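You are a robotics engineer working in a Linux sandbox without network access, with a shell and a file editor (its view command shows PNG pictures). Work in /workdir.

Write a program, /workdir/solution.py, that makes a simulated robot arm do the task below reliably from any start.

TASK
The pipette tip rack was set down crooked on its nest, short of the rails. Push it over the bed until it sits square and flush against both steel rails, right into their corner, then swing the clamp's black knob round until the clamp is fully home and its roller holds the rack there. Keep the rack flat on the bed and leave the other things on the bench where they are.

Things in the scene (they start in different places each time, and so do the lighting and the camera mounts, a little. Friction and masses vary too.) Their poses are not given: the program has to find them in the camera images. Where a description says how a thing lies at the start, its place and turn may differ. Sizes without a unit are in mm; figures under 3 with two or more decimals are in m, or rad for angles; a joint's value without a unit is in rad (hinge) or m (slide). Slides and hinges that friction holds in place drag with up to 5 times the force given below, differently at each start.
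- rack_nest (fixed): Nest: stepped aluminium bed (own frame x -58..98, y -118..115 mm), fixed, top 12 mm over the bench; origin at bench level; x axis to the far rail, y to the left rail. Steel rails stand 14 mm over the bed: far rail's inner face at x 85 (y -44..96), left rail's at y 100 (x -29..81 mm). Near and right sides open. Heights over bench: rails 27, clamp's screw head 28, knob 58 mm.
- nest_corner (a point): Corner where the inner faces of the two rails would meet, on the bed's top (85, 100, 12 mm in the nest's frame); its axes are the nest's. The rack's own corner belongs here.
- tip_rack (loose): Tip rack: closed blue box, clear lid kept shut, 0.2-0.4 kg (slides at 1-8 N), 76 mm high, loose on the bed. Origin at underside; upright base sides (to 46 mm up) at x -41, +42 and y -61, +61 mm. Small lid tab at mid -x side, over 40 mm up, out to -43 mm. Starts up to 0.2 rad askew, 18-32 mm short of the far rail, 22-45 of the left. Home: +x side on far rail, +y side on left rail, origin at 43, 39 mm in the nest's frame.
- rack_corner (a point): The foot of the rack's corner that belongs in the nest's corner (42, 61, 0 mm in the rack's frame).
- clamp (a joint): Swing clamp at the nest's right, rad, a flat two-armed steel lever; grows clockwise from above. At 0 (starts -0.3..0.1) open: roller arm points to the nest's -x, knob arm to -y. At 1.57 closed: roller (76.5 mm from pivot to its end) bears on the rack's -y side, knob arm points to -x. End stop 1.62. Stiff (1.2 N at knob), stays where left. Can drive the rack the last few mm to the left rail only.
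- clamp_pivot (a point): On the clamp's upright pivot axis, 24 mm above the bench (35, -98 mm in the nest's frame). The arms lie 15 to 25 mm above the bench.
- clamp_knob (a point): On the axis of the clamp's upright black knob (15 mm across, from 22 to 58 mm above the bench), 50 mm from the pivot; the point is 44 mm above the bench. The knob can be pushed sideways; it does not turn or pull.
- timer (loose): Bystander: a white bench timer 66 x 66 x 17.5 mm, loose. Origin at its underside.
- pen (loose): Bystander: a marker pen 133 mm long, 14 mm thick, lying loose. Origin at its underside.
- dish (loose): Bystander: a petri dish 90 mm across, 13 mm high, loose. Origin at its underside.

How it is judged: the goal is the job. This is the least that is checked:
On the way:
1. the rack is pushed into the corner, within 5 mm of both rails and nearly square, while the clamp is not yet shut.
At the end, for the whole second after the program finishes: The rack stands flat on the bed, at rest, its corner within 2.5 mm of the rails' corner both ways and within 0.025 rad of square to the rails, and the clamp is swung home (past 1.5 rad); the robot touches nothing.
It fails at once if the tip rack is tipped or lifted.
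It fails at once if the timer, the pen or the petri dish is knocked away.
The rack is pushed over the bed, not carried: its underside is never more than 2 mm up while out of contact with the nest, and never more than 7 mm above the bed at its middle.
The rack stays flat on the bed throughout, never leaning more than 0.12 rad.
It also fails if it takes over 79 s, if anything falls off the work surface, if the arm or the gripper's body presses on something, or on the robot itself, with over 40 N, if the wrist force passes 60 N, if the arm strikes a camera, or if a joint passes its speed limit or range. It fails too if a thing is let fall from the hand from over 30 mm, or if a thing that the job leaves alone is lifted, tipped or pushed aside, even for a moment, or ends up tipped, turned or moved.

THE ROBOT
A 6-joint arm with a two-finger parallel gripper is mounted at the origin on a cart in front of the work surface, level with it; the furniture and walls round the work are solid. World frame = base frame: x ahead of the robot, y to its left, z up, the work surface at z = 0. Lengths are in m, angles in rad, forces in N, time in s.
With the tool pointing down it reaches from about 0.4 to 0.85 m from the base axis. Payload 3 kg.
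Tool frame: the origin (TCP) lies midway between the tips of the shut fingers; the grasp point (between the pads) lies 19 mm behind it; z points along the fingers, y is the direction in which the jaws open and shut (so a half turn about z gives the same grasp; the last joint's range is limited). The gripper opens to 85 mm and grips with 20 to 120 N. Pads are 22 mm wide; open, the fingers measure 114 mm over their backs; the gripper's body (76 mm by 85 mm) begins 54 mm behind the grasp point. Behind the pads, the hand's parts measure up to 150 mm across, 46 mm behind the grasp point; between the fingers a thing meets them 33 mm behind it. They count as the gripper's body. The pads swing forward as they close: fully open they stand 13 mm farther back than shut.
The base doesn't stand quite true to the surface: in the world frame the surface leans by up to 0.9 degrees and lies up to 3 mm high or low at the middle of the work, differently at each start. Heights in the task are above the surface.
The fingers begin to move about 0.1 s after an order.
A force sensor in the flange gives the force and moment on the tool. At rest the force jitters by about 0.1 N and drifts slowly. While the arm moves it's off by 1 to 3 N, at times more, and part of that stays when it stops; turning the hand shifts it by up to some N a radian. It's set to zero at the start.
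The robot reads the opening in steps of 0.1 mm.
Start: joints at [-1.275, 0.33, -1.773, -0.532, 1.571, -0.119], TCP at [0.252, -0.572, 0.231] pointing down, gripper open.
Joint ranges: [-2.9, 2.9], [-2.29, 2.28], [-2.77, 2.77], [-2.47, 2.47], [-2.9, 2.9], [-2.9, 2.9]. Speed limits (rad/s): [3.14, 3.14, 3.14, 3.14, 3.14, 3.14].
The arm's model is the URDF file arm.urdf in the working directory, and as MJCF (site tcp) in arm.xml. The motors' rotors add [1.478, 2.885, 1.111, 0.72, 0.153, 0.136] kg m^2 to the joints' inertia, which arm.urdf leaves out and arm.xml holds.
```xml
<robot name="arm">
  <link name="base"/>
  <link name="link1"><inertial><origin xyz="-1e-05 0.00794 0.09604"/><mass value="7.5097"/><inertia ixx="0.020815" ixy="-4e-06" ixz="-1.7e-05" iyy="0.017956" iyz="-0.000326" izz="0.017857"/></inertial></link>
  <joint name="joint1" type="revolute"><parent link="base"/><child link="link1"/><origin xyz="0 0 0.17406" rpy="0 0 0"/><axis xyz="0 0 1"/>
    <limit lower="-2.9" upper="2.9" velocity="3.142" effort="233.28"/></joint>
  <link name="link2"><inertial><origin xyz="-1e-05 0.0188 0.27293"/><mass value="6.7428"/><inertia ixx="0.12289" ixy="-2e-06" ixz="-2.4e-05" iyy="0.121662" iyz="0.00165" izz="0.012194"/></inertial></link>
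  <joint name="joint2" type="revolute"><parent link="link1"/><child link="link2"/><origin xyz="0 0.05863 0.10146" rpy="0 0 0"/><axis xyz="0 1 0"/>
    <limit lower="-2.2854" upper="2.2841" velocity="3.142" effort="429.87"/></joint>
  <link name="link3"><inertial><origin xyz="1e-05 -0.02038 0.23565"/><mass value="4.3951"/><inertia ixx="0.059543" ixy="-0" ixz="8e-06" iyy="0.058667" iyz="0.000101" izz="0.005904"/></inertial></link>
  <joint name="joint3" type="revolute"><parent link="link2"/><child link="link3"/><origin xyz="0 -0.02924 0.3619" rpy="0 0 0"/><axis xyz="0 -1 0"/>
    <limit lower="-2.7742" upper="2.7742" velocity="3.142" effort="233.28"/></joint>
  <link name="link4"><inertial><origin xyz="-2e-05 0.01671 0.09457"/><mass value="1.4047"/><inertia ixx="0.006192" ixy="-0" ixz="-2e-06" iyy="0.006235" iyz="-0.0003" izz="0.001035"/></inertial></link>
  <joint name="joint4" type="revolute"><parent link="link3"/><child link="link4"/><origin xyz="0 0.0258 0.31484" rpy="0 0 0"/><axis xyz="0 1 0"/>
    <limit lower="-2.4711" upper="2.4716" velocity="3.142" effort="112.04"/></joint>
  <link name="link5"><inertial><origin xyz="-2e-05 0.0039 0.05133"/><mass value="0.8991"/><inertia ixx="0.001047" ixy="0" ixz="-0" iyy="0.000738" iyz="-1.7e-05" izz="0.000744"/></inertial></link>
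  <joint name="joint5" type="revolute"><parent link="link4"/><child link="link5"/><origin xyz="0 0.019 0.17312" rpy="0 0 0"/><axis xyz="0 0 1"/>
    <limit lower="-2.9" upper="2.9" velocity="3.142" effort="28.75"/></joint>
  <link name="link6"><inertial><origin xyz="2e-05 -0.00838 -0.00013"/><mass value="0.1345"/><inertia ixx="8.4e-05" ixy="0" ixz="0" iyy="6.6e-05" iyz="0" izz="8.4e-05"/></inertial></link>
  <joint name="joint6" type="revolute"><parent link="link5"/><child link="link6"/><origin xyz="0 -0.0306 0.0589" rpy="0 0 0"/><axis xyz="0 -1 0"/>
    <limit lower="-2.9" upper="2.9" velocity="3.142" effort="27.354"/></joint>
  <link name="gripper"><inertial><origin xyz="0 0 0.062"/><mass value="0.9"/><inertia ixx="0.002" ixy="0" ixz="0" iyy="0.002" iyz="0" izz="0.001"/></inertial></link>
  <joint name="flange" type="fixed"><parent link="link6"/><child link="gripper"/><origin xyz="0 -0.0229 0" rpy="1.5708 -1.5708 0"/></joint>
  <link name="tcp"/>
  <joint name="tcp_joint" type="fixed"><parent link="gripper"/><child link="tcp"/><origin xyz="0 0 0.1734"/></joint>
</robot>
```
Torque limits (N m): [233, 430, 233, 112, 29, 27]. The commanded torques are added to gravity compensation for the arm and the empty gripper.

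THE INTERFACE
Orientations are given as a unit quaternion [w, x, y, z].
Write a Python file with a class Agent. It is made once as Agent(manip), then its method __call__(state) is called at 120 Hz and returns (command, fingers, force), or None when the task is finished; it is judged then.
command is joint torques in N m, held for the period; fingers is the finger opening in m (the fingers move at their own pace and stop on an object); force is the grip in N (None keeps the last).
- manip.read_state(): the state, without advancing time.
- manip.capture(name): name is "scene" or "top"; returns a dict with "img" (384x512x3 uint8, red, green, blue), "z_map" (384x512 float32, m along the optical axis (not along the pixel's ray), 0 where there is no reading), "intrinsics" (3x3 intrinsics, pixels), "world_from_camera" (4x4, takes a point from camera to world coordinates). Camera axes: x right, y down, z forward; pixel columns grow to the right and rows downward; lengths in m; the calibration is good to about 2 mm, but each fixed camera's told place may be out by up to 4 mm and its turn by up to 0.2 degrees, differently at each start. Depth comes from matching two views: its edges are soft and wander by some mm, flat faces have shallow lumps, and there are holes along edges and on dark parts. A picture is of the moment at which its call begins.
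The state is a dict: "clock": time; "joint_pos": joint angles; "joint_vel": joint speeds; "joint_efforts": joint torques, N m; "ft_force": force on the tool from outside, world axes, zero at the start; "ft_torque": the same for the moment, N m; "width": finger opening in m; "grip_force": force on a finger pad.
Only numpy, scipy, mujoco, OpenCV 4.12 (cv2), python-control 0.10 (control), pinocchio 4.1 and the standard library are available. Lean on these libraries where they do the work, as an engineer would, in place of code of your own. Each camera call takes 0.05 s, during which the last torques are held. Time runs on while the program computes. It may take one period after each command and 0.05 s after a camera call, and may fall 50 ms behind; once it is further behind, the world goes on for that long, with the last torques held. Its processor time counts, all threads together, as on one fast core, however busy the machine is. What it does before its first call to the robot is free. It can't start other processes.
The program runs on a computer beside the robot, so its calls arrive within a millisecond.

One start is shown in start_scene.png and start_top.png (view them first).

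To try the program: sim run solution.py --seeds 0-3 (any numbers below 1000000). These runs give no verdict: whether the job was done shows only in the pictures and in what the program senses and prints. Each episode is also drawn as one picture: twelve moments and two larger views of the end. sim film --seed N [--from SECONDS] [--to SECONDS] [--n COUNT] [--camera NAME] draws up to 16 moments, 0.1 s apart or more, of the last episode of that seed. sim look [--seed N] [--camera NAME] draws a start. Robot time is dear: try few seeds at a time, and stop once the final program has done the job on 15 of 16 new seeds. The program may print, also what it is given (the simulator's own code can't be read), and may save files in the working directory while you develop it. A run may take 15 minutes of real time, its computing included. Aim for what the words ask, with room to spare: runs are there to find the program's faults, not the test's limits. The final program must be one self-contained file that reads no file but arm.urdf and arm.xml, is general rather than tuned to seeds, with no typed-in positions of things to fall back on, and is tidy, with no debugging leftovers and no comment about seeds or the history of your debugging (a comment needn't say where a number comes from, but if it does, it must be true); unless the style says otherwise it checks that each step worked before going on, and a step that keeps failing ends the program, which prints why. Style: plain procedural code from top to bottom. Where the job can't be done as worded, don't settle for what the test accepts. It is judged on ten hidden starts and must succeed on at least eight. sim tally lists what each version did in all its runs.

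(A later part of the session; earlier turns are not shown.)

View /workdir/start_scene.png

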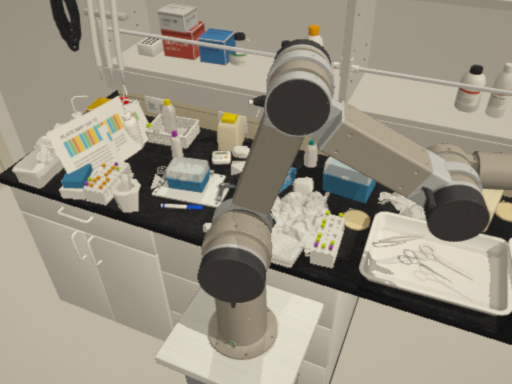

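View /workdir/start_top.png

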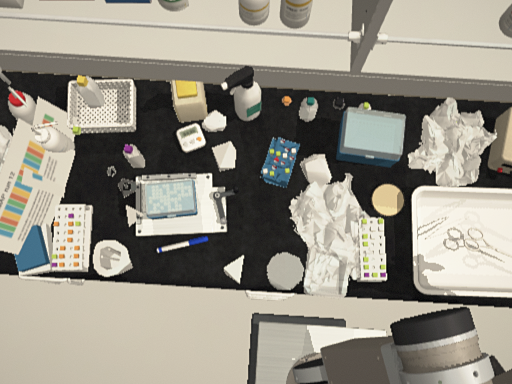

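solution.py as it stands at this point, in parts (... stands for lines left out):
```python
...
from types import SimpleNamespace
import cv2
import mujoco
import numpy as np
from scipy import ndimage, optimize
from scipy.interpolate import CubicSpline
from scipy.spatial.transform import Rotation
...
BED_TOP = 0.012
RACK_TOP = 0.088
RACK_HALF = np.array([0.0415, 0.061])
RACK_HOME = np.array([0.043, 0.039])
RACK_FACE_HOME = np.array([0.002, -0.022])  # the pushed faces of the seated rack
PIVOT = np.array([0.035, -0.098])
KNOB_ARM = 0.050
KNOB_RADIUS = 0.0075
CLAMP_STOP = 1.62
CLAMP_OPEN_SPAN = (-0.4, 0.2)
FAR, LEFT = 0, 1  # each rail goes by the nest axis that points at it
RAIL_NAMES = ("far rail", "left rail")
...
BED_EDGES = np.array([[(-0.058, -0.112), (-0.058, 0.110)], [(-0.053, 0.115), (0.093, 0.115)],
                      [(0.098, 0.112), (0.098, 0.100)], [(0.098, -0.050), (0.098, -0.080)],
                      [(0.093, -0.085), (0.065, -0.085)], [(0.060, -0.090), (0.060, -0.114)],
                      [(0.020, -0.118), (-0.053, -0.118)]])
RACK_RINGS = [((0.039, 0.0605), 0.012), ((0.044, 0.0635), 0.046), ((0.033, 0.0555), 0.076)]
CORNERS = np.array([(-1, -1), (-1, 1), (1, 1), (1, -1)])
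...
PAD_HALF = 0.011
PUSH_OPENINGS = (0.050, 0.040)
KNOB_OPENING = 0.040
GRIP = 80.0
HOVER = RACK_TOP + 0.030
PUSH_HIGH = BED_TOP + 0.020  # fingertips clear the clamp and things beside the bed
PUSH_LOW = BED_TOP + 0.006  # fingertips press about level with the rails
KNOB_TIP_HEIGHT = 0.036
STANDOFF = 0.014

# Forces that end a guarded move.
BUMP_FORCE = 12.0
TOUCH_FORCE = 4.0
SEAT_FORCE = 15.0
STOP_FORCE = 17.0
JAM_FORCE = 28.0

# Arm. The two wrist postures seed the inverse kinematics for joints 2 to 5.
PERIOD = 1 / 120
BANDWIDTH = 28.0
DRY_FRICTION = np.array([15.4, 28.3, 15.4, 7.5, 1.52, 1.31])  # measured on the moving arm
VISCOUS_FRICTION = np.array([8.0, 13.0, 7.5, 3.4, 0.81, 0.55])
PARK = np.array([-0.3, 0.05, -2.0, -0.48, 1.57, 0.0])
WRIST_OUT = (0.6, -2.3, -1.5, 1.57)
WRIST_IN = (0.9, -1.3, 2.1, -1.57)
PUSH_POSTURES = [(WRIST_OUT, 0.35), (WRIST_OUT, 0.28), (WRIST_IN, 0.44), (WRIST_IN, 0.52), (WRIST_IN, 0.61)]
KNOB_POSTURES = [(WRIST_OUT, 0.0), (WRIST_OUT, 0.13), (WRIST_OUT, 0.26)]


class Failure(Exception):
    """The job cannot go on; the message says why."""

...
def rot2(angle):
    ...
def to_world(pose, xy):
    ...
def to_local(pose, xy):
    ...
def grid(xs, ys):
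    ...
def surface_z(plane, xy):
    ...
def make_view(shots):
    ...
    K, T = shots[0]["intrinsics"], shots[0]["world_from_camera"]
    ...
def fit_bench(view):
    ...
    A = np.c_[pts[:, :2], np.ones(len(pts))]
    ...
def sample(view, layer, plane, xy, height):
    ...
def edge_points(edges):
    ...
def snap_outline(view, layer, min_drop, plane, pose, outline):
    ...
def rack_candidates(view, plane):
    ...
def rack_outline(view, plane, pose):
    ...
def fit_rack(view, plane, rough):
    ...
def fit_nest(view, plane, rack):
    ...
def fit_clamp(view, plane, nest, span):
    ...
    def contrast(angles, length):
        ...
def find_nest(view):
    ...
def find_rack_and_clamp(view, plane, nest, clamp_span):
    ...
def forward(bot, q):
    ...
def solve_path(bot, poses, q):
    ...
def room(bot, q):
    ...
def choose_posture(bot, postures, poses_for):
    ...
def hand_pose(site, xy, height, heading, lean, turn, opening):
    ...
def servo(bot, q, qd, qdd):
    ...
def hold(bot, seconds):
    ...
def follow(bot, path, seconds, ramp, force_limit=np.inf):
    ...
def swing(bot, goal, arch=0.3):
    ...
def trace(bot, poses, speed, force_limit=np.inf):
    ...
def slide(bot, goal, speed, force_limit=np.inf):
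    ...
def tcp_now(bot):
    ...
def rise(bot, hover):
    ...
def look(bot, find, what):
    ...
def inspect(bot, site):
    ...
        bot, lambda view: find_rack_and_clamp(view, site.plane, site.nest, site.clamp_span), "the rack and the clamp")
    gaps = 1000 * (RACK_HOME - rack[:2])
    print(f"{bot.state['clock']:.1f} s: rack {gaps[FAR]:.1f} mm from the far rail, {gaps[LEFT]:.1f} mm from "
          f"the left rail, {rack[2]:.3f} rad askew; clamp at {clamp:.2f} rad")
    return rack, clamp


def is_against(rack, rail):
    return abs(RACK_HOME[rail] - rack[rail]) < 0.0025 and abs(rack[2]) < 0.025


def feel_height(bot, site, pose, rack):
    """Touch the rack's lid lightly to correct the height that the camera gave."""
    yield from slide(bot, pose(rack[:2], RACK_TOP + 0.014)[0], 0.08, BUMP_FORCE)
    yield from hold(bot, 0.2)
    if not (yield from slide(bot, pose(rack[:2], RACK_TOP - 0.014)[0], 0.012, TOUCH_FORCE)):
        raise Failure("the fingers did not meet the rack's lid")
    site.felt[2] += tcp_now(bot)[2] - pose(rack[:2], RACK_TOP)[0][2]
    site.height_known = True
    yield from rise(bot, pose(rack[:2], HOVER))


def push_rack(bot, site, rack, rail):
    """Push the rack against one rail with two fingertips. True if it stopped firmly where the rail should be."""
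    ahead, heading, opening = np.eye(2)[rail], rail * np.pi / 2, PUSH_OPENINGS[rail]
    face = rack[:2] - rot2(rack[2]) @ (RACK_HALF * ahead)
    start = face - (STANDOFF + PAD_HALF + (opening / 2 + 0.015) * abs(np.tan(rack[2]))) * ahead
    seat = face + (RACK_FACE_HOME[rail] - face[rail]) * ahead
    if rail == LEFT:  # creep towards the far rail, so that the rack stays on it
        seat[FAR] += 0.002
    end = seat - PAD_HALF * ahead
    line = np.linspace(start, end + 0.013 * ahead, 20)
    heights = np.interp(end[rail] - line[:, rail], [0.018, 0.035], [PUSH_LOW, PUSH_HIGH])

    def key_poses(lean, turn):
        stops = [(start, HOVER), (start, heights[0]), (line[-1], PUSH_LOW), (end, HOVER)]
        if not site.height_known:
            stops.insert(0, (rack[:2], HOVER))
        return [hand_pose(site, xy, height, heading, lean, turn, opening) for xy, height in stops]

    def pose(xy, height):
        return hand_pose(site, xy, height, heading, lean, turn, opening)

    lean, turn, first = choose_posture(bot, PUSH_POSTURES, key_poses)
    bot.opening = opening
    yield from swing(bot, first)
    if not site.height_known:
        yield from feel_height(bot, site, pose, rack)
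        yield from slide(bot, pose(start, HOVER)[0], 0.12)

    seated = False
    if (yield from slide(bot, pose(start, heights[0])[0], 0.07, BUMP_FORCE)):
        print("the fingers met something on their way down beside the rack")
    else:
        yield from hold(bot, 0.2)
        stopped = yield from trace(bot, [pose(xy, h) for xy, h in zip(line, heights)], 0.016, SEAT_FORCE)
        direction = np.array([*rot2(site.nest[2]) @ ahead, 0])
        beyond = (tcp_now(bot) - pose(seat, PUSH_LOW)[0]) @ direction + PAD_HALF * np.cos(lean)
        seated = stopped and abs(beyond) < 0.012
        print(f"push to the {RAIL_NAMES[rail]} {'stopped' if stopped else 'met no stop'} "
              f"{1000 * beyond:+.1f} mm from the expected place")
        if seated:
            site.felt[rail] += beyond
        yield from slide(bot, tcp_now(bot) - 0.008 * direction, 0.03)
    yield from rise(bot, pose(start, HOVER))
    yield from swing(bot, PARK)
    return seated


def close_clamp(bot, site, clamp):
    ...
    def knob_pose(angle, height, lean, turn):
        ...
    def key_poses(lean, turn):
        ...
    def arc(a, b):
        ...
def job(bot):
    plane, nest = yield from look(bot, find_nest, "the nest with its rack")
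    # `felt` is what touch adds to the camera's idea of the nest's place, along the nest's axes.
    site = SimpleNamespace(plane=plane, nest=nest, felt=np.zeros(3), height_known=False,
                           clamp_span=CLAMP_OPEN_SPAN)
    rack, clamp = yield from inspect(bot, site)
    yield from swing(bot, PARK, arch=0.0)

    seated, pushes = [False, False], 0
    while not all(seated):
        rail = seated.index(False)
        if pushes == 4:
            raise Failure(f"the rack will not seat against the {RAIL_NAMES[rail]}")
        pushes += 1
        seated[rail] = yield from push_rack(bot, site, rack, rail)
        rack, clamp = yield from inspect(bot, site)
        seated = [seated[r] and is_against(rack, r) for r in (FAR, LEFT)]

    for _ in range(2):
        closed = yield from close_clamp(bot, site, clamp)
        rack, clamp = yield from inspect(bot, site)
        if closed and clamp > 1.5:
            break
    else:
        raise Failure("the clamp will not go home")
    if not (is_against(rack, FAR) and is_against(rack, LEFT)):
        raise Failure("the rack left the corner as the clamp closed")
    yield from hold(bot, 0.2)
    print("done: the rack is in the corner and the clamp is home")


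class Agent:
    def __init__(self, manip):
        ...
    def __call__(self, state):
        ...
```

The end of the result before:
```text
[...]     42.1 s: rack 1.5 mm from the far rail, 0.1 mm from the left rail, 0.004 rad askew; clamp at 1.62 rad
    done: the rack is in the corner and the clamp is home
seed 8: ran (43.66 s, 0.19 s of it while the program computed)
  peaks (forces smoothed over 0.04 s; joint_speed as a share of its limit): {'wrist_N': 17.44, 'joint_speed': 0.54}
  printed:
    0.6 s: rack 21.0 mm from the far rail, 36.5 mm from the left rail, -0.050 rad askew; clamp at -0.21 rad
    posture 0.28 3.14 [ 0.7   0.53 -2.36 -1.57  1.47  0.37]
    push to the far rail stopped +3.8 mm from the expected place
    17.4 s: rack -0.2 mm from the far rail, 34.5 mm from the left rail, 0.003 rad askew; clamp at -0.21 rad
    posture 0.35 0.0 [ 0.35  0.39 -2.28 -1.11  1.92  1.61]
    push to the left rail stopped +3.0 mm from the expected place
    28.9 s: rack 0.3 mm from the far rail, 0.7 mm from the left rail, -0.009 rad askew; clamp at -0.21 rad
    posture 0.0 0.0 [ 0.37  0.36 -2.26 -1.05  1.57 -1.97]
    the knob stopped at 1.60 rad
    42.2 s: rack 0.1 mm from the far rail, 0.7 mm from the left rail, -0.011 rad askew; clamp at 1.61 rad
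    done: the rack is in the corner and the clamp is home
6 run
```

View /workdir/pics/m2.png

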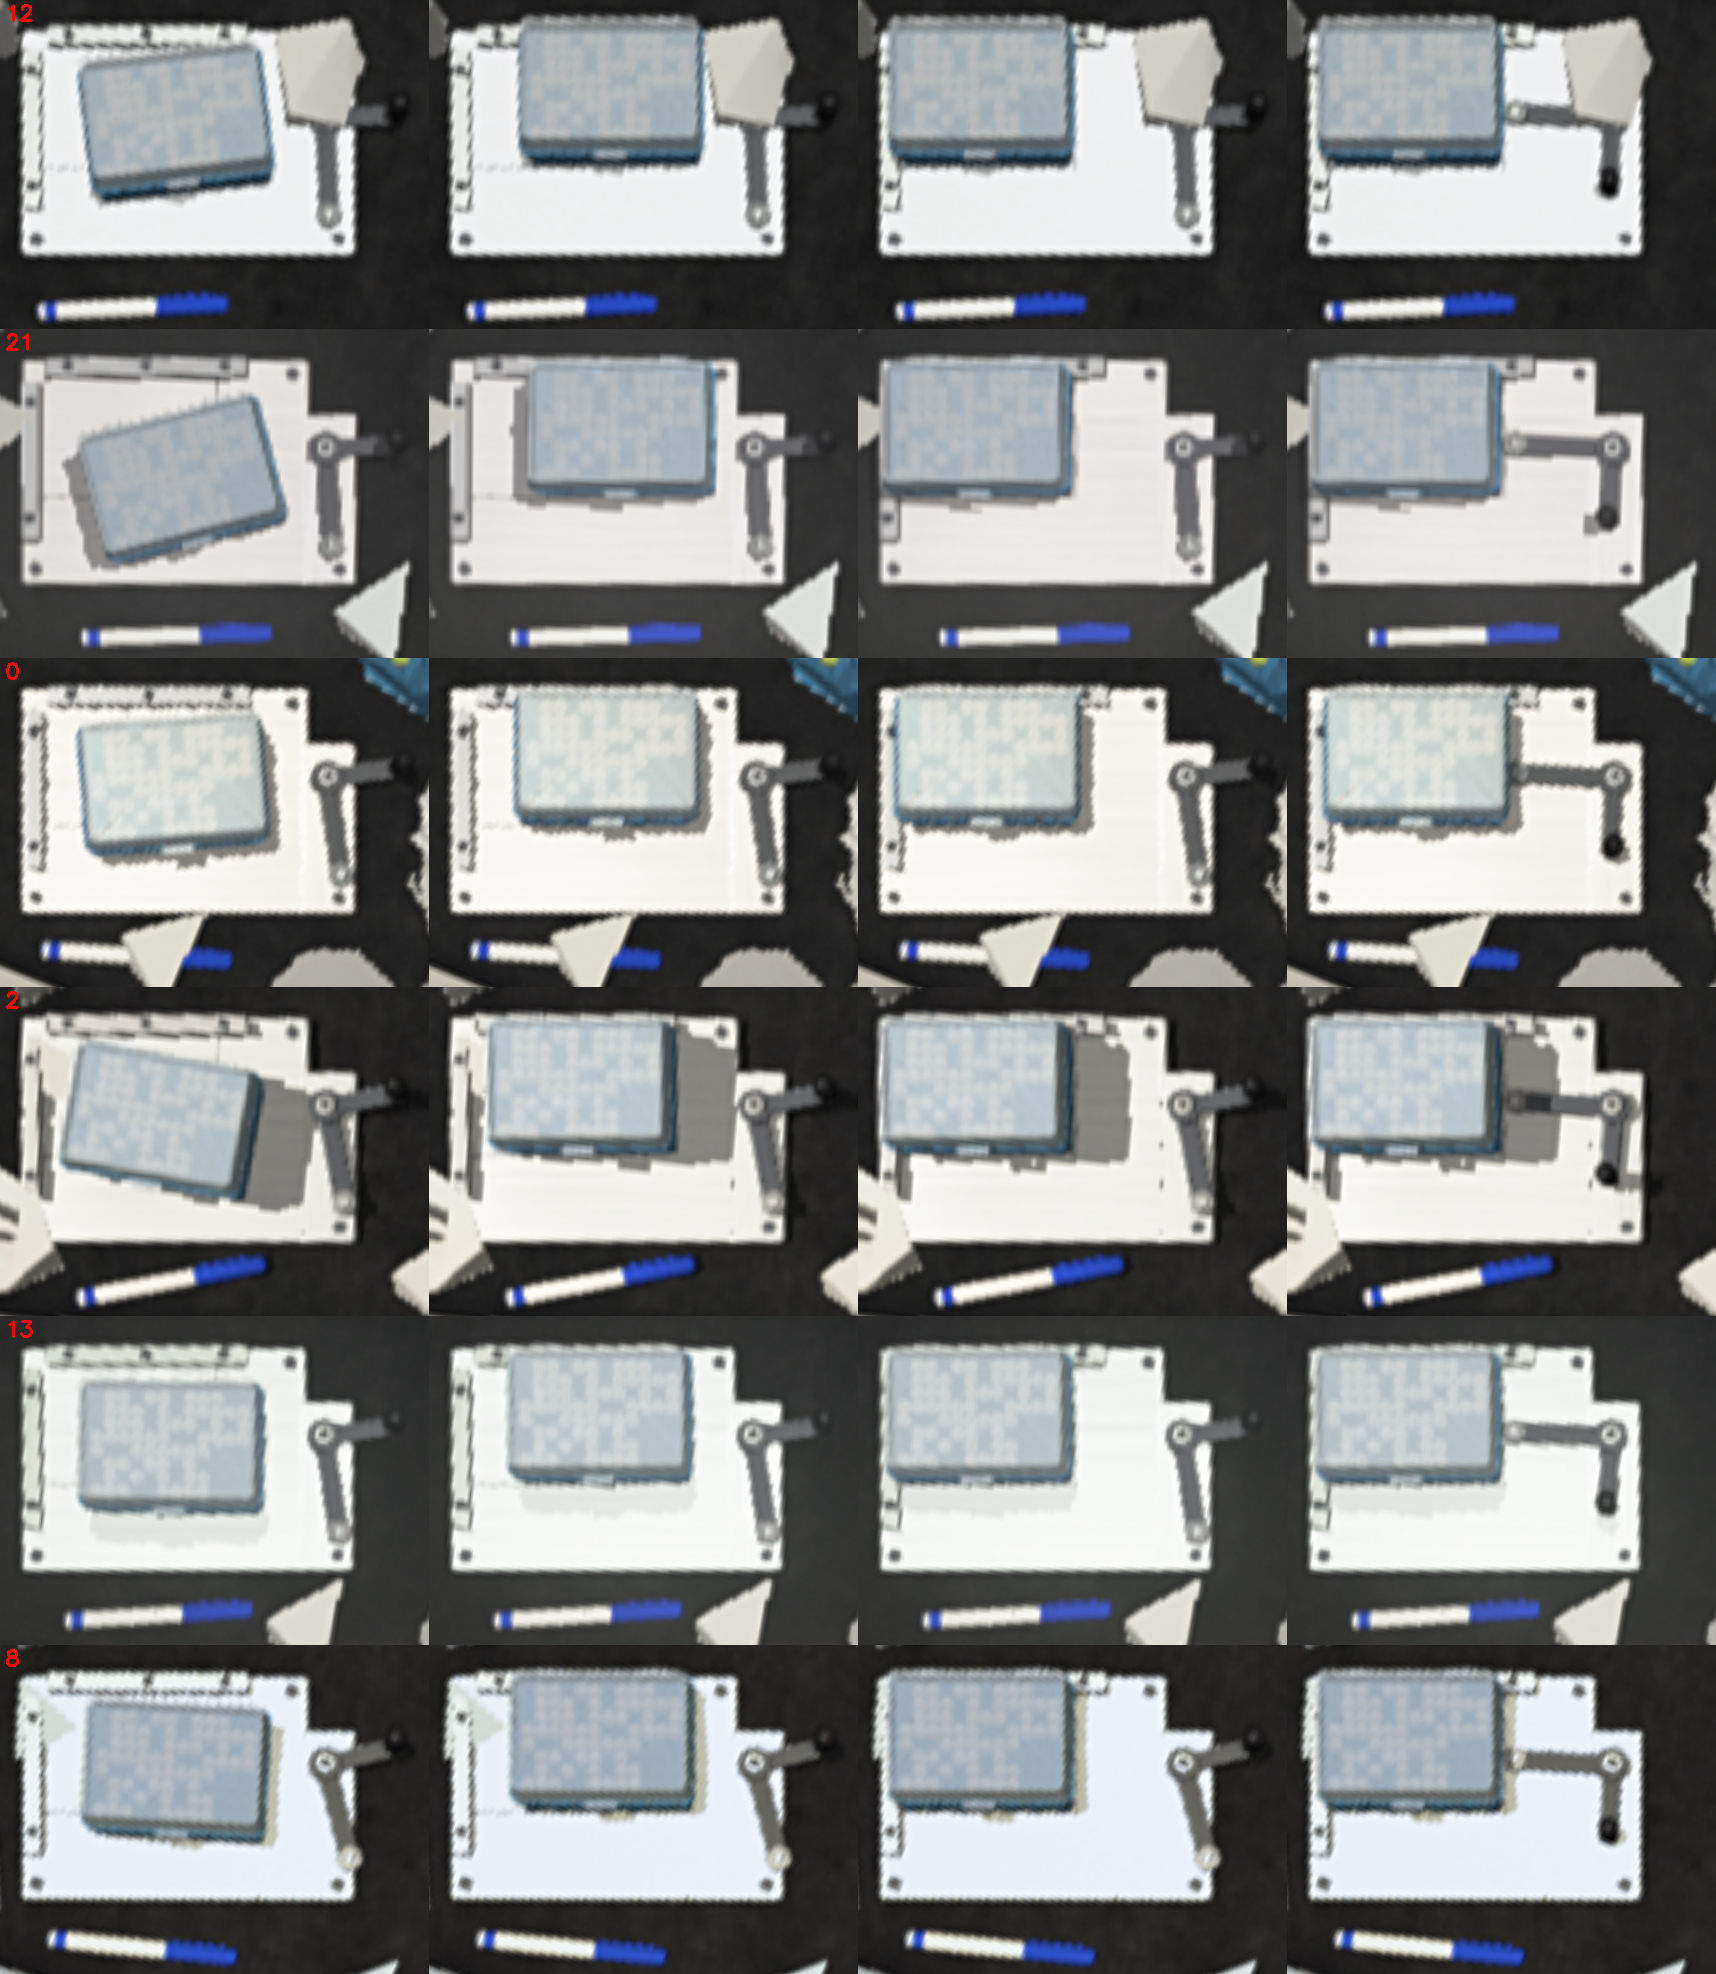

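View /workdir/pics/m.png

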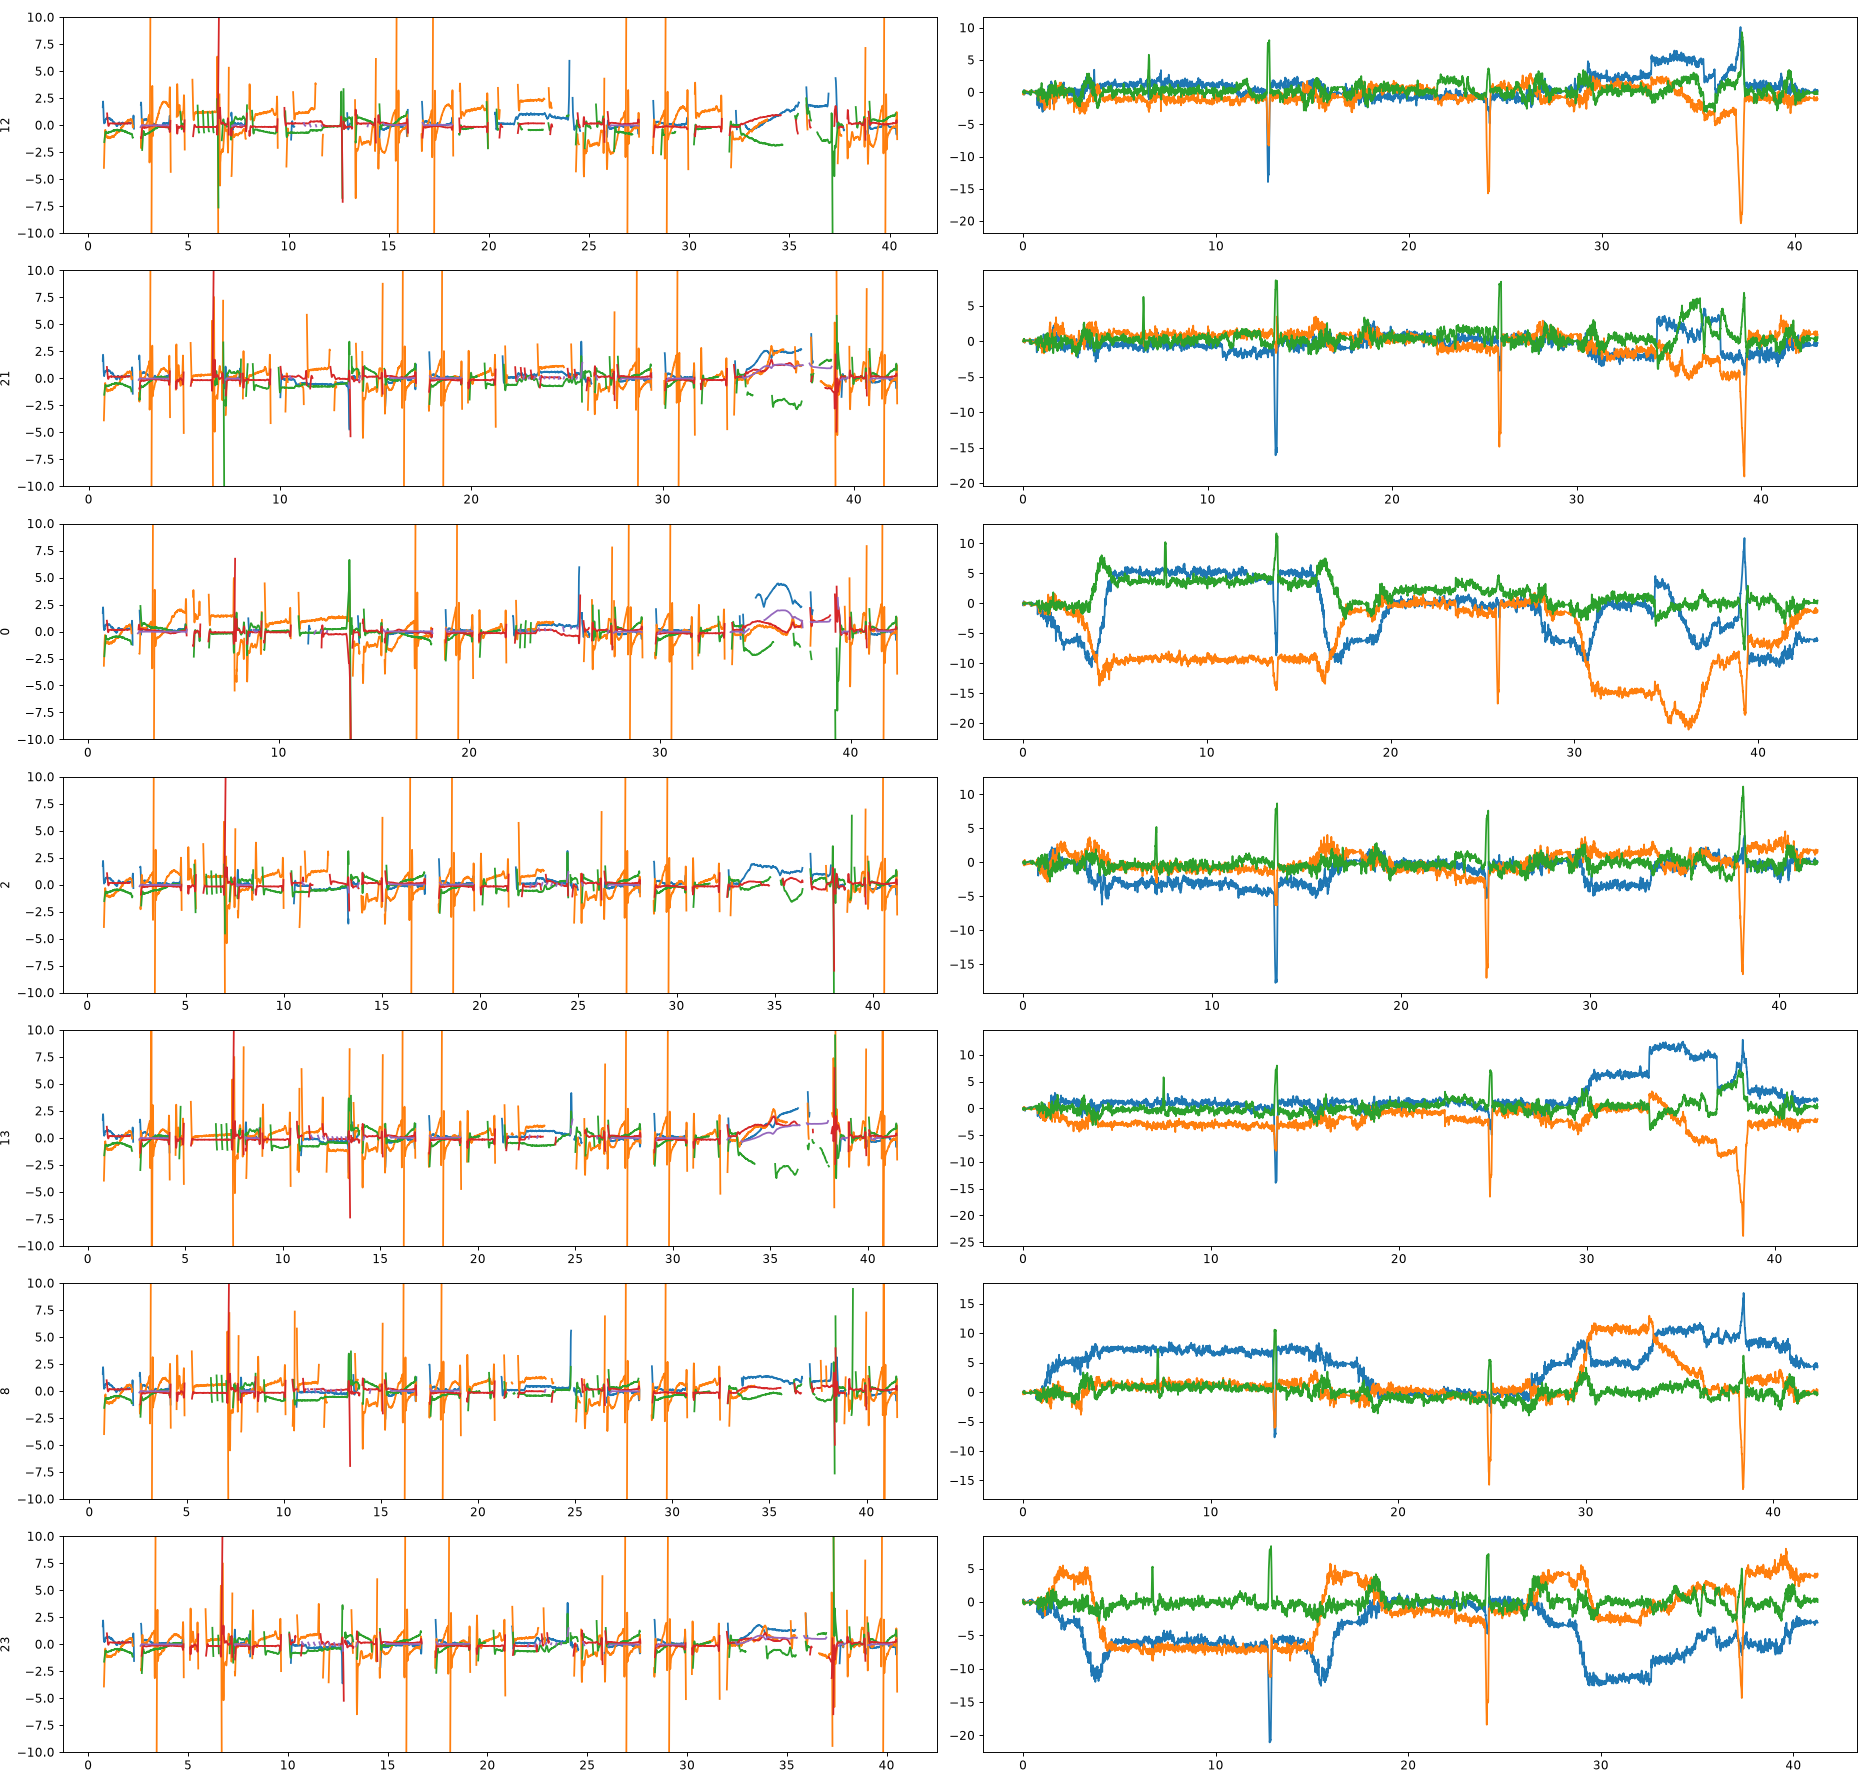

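```bash
cd /workdir; python - <<'E'
s=open('solution.py').read()
def rep(a,b):
    global s
    assert s.count(a)==1,a
    s=s.replace(a,b)
rep('TOUCH_FORCE = 4.0','TOUCH_FORCE = 6.0')
rep('''    yield from slide(bot, pose(rack[:2], RACK_TOP + 0.014)[0], 0.08, BUMP_FORCE)
''','''    if (yield from slide(bot, pose(rack[:2], RACK_TOP + 0.014)[0], 0.08, BUMP_FORCE)):
        raise Failure("the fingers met something above the rack's lid")
''')
rep('''# Arm. The two wrist postures seed the inverse kinematics for joints 2 to 5.
''','''# Arm.
''')
rep('''WRIST_OUT = (''','''# First guesses for joints 2 to 5, with the wrist pointing away from the base or folded back
# towards it. Only the folded wrist can lean the hand back when the nest is near the base.
WRIST_OUT = (''')
rep('''PUSH_POSTURES =''','''# A posture is a wrist and the hand's lean, which keeps the knuckles and the palm off the rack.
PUSH_POSTURES =''')
open('solution.py','w').write(s)
E
awk 'length>120' solution.py; sim run solution.py --seeds 1000-1007 | tee f1.log
```

```text
seed 1000: ran (45.58 s, 0.4 s of it while the program computed)
  peaks (forces smoothed over 0.04 s; joint_speed as a share of its limit): {'wrist_N': 19.88, 'joint_speed': 0.54}
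  printed:
    0.7 s: rack 25.9 mm from the far rail, 40.0 mm from the left rail, 0.099 rad askew; clamp at -0.07 rad
    push to the far rail stopped +0.1 mm from the expected place
    19.0 s: rack 1.0 mm from the far rail, 42.4 mm from the left rail, -0.000 rad askew; clamp at -0.07 rad
    push to the left rail stopped +2.5 mm from the expected place
    31.2 s: rack 1.2 mm from the far rail, -1.4 mm from the left rail, -0.003 rad askew; clamp at -0.07 rad
    the knob stopped at 1.60 rad
    44.1 s: rack 1.1 mm from the far rail, -1.5 mm from the left rail, -0.001 rad askew; clamp at 1.62 rad
    done: the rack is in the corner and the clamp is home
seed 1001: ran (46.14 s, 0.26 s of it while the program computed)
  peaks (forces smoothed over 0.04 s; joint_speed as a share of its limit): {'wrist_N': 19.19, 'joint_speed': 0.54}
  printed:
    0.6 s: rack 30.4 mm from the far rail, 40.3 mm from the left rail, -0.160 rad askew; clamp at -0.19 rad
    push to the far rail stopped +3.3 mm from the expected place
    19.6 s: rack 0.9 mm from the far rail, 36.4 mm from the left rail, 0.002 rad askew; clamp at -0.19 rad
    push to the left rail stopped +7.6 mm from the expected place
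    31.2 s: rack 0.7 mm from the far rail, -0.3 mm from the left rail, 0.000 rad askew; clamp at -0.19 rad
    the knob stopped at 1.60 rad
    44.6 s: rack 0.7 mm from the far rail, -0.2 mm from the left rail, 0.000 rad askew; clamp at 1.61 rad
    done: the rack is in the corner and the clamp is home
seed 1002: ran (42.97 s, 0.29 s of it while the program computed)
  peaks (forces smoothed over 0.04 s; joint_speed as a share of its limit): {'wrist_N': 19.31, 'joint_speed': 0.54}
  printed:
    0.7 s: rack 27.4 mm from the far rail, 32.0 mm from the left rail, -0.155 rad askew; clamp at 0.05 rad
    push to the far rail stopped +0.6 mm from the expected place
    17.6 s: rack 1.6 mm from the far rail, 28.3 mm from the left rail, -0.000 rad askew; clamp at 0.05 rad
    push to the left rail stopped +6.1 mm from the expected place
    28.8 s: rack 1.7 mm from the far rail, -0.5 mm from the left rail, 0.001 rad askew; clamp at 0.05 rad
    the knob stopped at 1.60 rad
    41.5 s: rack 1.8 mm from the far rail, -0.5 mm from the left rail, 0.000 rad askew; clamp at 1.62 rad
    done: the rack is in the corner and the clamp is home
seed 1003: ran (41.02 s, 0.18 s of it while the program computed)
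  peaks (forces smoothed over 0.04 s; joint_speed as a share of its limit): {'wrist_N': 18.74, 'joint_speed': 0.54}
  printed:
    0.7 s: rack 22.3 mm from the far rail, 28.8 mm from the left rail, 0.039 rad askew; clamp at 0.05 rad
    push to the far rail stopped -1.2 mm from the expected place
    16.1 s: rack 0.9 mm from the far rail, 29.2 mm from the left rail, -0.002 rad askew; clamp at 0.05 rad
    push to the left rail stopped -0.8 mm from the expected place
    26.9 s: rack 0.8 mm from the far rail, 0.1 mm from the left rail, -0.002 rad askew; clamp at 0.05 rad
    the knob stopped at 1.60 rad
    39.5 s: rack 0.8 mm from the far rail, 0.1 mm from the left rail, -0.001 rad askew; clamp at 1.58 rad
    done: the rack is in the corner and the clamp is home
seed 1004: ran (43.54 s, 0.28 s of it while the program computed)
  peaks (forces smoothed over 0.04 s; joint_speed as a share of its limit): {'wrist_N': 20.13, 'joint_speed': 0.54}
  printed:
    0.6 s: rack 27.3 mm from the far rail, 39.4 mm from the left rail, -0.140 rad askew; clamp at 0.14 rad
    push to the far rail stopped +5.1 mm from the expected place
    17.9 s: rack 1.9 mm from the far rail, 35.1 mm from the left rail, 0.005 rad askew; clamp at 0.14 rad
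    push to the left rail stopped +7.7 mm from the expected place
    29.7 s: rack 2.0 mm from the far rail, -0.4 mm from the left rail, 0.002 rad askew; clamp at 0.14 rad
    the knob stopped at 1.59 rad
    42.0 s: rack 2.1 mm from the far rail, -0.4 mm from the left rail, 0.002 rad askew; clamp at 1.63 rad
    done: the rack is in the corner and the clamp is home
seed 1005: ran (44.66 s, 0.33 s of it while the program computed)
  peaks (forces smoothed over 0.04 s; joint_speed as a share of its limit): {'wrist_N': 19.71, 'joint_speed': 0.54}
  printed:
    0.7 s: rack 30.4 mm from the far rail, 35.3 mm from the left rail, -0.199 rad askew; clamp at -0.20 rad
    push to the far rail stopped +7.0 mm from the expected place
    18.5 s: rack 1.6 mm from the far rail, 29.2 mm from the left rail, 0.004 rad askew; clamp at -0.20 rad
    push to the left rail stopped +7.6 mm from the expected place
    29.9 s: rack 1.6 mm from the far rail, -0.7 mm from the left rail, -0.001 rad askew; clamp at -0.20 rad
    the knob stopped at 1.59 rad
    43.2 s: rack 1.7 mm from the far rail, -0.7 mm from the left rail, -0.001 rad askew; clamp at 1.61 rad
    done: the rack is in the corner and the clamp is home
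seed 1006: ran (42.98 s, 0.21 s of it while the program computed)
  peaks (forces smoothed over 0.04 s; joint_speed as a share of its limit): {'wrist_N': 21.94, 'joint_speed': 0.54}
  printed:
    0.7 s: rack 21.9 mm from the far rail, 37.5 mm from the left rail, -0.054 rad askew; clamp at -0.02 rad
    push to the far rail stopped +3.3 mm from the expected place
    17.3 s: rack 1.6 mm from the far rail, 35.0 mm from the left rail, 0.002 rad askew; clamp at -0.02 rad
    push to the left rail stopped +1.5 mm from the expected place
    28.8 s: rack 1.8 mm from the far rail, -0.1 mm from the left rail, -0.001 rad askew; clamp at -0.02 rad
    the knob stopped at 1.61 rad
    41.5 s: rack 1.8 mm from the far rail, -0.1 mm from the left rail, -0.001 rad askew; clamp at 1.61 rad
    done: the rack is in the corner and the clamp is home
seed 1007: ran (44.64 s, 0.46 s of it while the program computed)
  peaks (forces smoothed over 0.04 s; joint_speed as a share of its limit): {'wrist_N': 19.88, 'joint_speed': 0.54}
  printed:
    0.7 s: rack 35.1 mm from the far rail, 38.8 mm from the left rail, 0.213 rad askew; clamp at -0.16 rad
    push to the far rail stopped +1.5 mm from the expected place
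    17.7 s: rack 0.8 mm from the far rail, 44.1 mm from the left rail, 0.002 rad askew; clamp at -0.16 rad
    push to the left rail stopped +3.4 mm from the expected place
    29.9 s: rack 0.7 mm from the far rail, 0.4 mm from the left rail, -0.010 rad askew; clamp at -0.16 rad
    the knob stopped at 1.61 rad
    43.1 s: rack 0.7 mm from the far rail, 0.5 mm from the left rail, -0.010 rad askew; clamp at 1.61 rad
    done: the rack is in the corner and the clamp is home
seed 1000 drawn, picture: /workdir/pics/film_44_1000.png
seed 1001 drawn, picture: /workdir/pics/film_44_1001.png
seed 1002 drawn, picture: /workdir/pics/film_44_1002.png
seed 1003 drawn, picture: /workdir/pics/film_44_1003.png
seed 1004 drawn, picture: /workdir/pics/film_44_1004.png
seed 1005 drawn, picture: /workdir/pics/film_44_1005.png
seed 1006 drawn, picture: /workdir/pics/film_44_1006.png
seed 1007 drawn, picture: /workdir/pics/film_44_1007.png
8 run
```

```bash
cd /workdir; python - <<'E'
s=open('solution.py').read()
def rep(a,b):
    global s
    assert s.count(a)==1,a
    s=s.replace(a,b)
rep(s[s.index('def is_against'):s.index('def feel_height')],'''def is_against(rack, rail, reference):
    """Whether the rack looks square and on a rail.

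    `reference` is what the camera read when the fingers had just felt that rail, or None if they
    have not. Comparing with it cancels the camera's own bias.
    """
    return (reference is not None and abs(reference - RACK_HOME[rail]) < 0.004
            and abs(rack[rail] - reference) < 0.0012 and abs(rack[2]) < 0.025)


''')
rep(s[s.index('    seated, pushes ='):s.index('    for _ in range(2):')],'''    references, pushes = [None, None], 0
    while unseated := [rail for rail in (FAR, LEFT) if not is_against(rack, rail, references[rail])]:
        rail = unseated[0]
        if pushes == 4:
            raise Failure(f"the rack will not seat against the {RAIL_NAMES[rail]}")
        pushes += 1
        felt_rail = yield from push_rack(bot, site, rack, rail)
        rack, clamp = yield from inspect(bot, site)
        references[rail] = rack[rail] if felt_rail else None

''')
rep('if not (is_against(rack, FAR) and is_against(rack, LEFT)):','if not all(is_against(rack, rail, references[rail]) for rail in (FAR, LEFT)):')
rep('end + 0.013 * ahead','end + OVERTRAVEL * ahead')
rep('abs(beyond) < 0.012','abs(beyond) < OVERTRAVEL')
rep('STANDOFF = 0.014\n','STANDOFF = 0.014\nOVERTRAVEL = 0.016  # how far a rail may lie from where the camera puts it\n')
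rep('(line[-1], PUSH_LOW)','(seat, PUSH_LOW)')
open('solution.py','w').write(s)
E
python off.py | grep -c minz;  python off.py | grep reach; sim run solution.py --seeds 2000-2007 | tee f2.log | grep -v drawn
```

```text
47
[0.33 0.23 0.  ] ['I0.61 m0.30 24ms'] the nest is out of the arm's reach
seed 2000: ran (44.4 s, 0.33 s of it while the program computed)
  peaks (forces smoothed over 0.04 s; joint_speed as a share of its limit): {'wrist_N': 17.66, 'joint_speed': 0.54}
  printed:
    0.7 s: rack 25.7 mm from the far rail, 41.7 mm from the left rail, 0.040 rad askew; clamp at -0.18 rad
    push to the far rail stopped -1.3 mm from the expected place
    17.9 s: rack 0.8 mm from the far rail, 42.5 mm from the left rail, -0.001 rad askew; clamp at -0.18 rad
    push to the left rail stopped -0.7 mm from the expected place
    29.9 s: rack 0.6 mm from the far rail, 0.3 mm from the left rail, -0.015 rad askew; clamp at -0.18 rad
    the knob stopped at 1.61 rad
    42.9 s: rack 0.6 mm from the far rail, 0.3 mm from the left rail, -0.014 rad askew; clamp at 1.60 rad
    done: the rack is in the corner and the clamp is home
seed 2001: ran (43.43 s, 0.21 s of it while the program computed)
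  peaks (forces smoothed over 0.04 s; joint_speed as a share of its limit): {'wrist_N': 19.8, 'joint_speed': 0.54}
  printed:
    0.7 s: rack 26.9 mm from the far rail, 36.3 mm from the left rail, 0.109 rad askew; clamp at -0.17 rad
    push to the far rail stopped +0.6 mm from the expected place
    17.4 s: rack 0.9 mm from the far rail, 38.7 mm from the left rail, -0.001 rad askew; clamp at -0.17 rad
    push to the left rail stopped -2.0 mm from the expected place
    28.7 s: rack 1.0 mm from the far rail, -0.9 mm from the left rail, 0.000 rad askew; clamp at -0.17 rad
    the knob stopped at 1.62 rad
    41.9 s: rack 1.0 mm from the far rail, -0.9 mm from the left rail, 0.001 rad askew; clamp at 1.60 rad
    done: the rack is in the corner and the clamp is home
seed 2002: ran (44.23 s, 0.38 s of it while the program computed)
  peaks (forces smoothed over 0.04 s; joint_speed as a share of its limit): {'wrist_N': 20.6, 'joint_speed': 0.54}
  printed:
    0.7 s: rack 23.0 mm from the far rail, 42.1 mm from the left rail, -0.135 rad askew; clamp at 0.06 rad
    push to the far rail stopped +1.7 mm from the expected place
    18.7 s: rack 0.7 mm from the far rail, 37.0 mm from the left rail, -0.001 rad askew; clamp at 0.06 rad
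    push to the left rail stopped -1.5 mm from the expected place
    30.2 s: rack 0.9 mm from the far rail, 1.0 mm from the left rail, -0.005 rad askew; clamp at 0.06 rad
    the knob stopped at 1.61 rad
    42.7 s: rack 1.0 mm from the far rail, 1.2 mm from the left rail, -0.005 rad askew; clamp at 1.61 rad
    done: the rack is in the corner and the clamp is home
seed 2003: ran (45.34 s, 0.3 s of it while the program computed)
  peaks (forces smoothed over 0.04 s; joint_speed as a share of its limit): {'wrist_N': 22.51, 'joint_speed': 0.54}
  printed:
    0.6 s: rack 19.0 mm from the far rail, 41.0 mm from the left rail, -0.107 rad askew; clamp at -0.16 rad
    push to the far rail stopped +5.7 mm from the expected place
    19.2 s: rack 2.0 mm from the far rail, 36.5 mm from the left rail, 0.002 rad askew; clamp at -0.16 rad
    push to the left rail stopped +1.9 mm from the expected place
    30.6 s: rack 2.0 mm from the far rail, -0.4 mm from the left rail, -0.003 rad askew; clamp at -0.16 rad
    the knob stopped at 1.61 rad
    43.8 s: rack 2.0 mm from the far rail, -0.3 mm from the left rail, -0.004 rad askew; clamp at 1.60 rad
    done: the rack is in the corner and the clamp is home
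seed 2004: ran (43.38 s, 0.38 s of it while the program computed)
  peaks (forces smoothed over 0.04 s; joint_speed as a share of its limit): {'wrist_N': 19.71, 'joint_speed': 0.54}
  printed:
    0.7 s: rack 25.2 mm from the far rail, 44.1 mm from the left rail, 0.018 rad askew; clamp at -0.22 rad
    push to the far rail stopped -0.2 mm from the expected place
    16.7 s: rack 1.0 mm from the far rail, 44.3 mm from the left rail, 0.000 rad askew; clamp at -0.22 rad
    push to the left rail stopped -0.5 mm from the expected place
    28.6 s: rack 1.0 mm from the far rail, -0.6 mm from the left rail, -0.004 rad askew; clamp at -0.22 rad
    the knob stopped at 1.61 rad
    41.9 s: rack 1.0 mm from the far rail, -0.6 mm from the left rail, -0.005 rad askew; clamp at 1.58 rad
    done: the rack is in the corner and the clamp is home
seed 2005: ran (43.3 s, 0.28 s of it while the program computed)
  peaks (forces smoothed over 0.04 s; joint_speed as a share of its limit): {'wrist_N': 19.16, 'joint_speed': 0.54}
  printed:
    0.7 s: rack 33.0 mm from the far rail, 31.6 mm from the left rail, 0.073 rad askew; clamp at -0.25 rad
    push to the far rail stopped -0.9 mm from the expected place
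    17.2 s: rack 1.3 mm from the far rail, 32.6 mm from the left rail, 0.001 rad askew; clamp at -0.25 rad
    push to the left rail stopped -0.2 mm from the expected place
    28.4 s: rack 1.3 mm from the far rail, -0.2 mm from the left rail, -0.001 rad askew; clamp at -0.25 rad
    the knob stopped at 1.60 rad
    41.8 s: rack 1.2 mm from the far rail, -0.1 mm from the left rail, -0.003 rad askew; clamp at 1.59 rad
    done: the rack is in the corner and the clamp is home
seed 2006: ran (42.63 s, 0.2 s of it while the program computed)
  peaks (forces smoothed over 0.04 s; joint_speed as a share of its limit): {'wrist_N': 20.98, 'joint_speed': 0.54}
  printed:
    0.7 s: rack 28.8 mm from the far rail, 23.0 mm from the left rail, -0.029 rad askew; clamp at 0.06 rad
    push to the far rail stopped -4.5 mm from the expected place
    17.9 s: rack 1.8 mm from the far rail, 21.9 mm from the left rail, 0.005 rad askew; clamp at 0.06 rad
    push to the left rail stopped +2.2 mm from the expected place
    28.7 s: rack 1.8 mm from the far rail, 0.7 mm from the left rail, -0.005 rad askew; clamp at 0.06 rad
    the knob stopped at 1.61 rad
    41.1 s: rack 1.8 mm from the far rail, 0.8 mm from the left rail, -0.005 rad askew; clamp at 1.60 rad
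    done: the rack is in the corner and the clamp is home
seed 2007: ran (44.05 s, 0.51 s of it while the program computed)
  peaks (forces smoothed over 0.04 s; joint_speed as a share of its limit): {'wrist_N': 20.99, 'joint_speed': 0.54}
  printed:
    0.8 s: rack 28.3 mm from the far rail, 31.1 mm from the left rail, -0.158 rad askew; clamp at -0.03 rad
    push to the far rail stopped -0.0 mm from the expected place
    19.1 s: rack 1.2 mm from the far rail, 26.5 mm from the left rail, -0.002 rad askew; clamp at -0.03 rad
    push to the left rail stopped -0.2 mm from the expected place
    29.6 s: rack 1.3 mm from the far rail, -0.2 mm from the left rail, -0.001 rad askew; clamp at -0.03 rad
    the knob stopped at 1.60 rad
    42.5 s: rack 1.3 mm from the far rail, -0.1 mm from the left rail, -0.001 rad askew; clamp at 1.61 rad
    done: the rack is in the corner and the clamp is home
8 run
```

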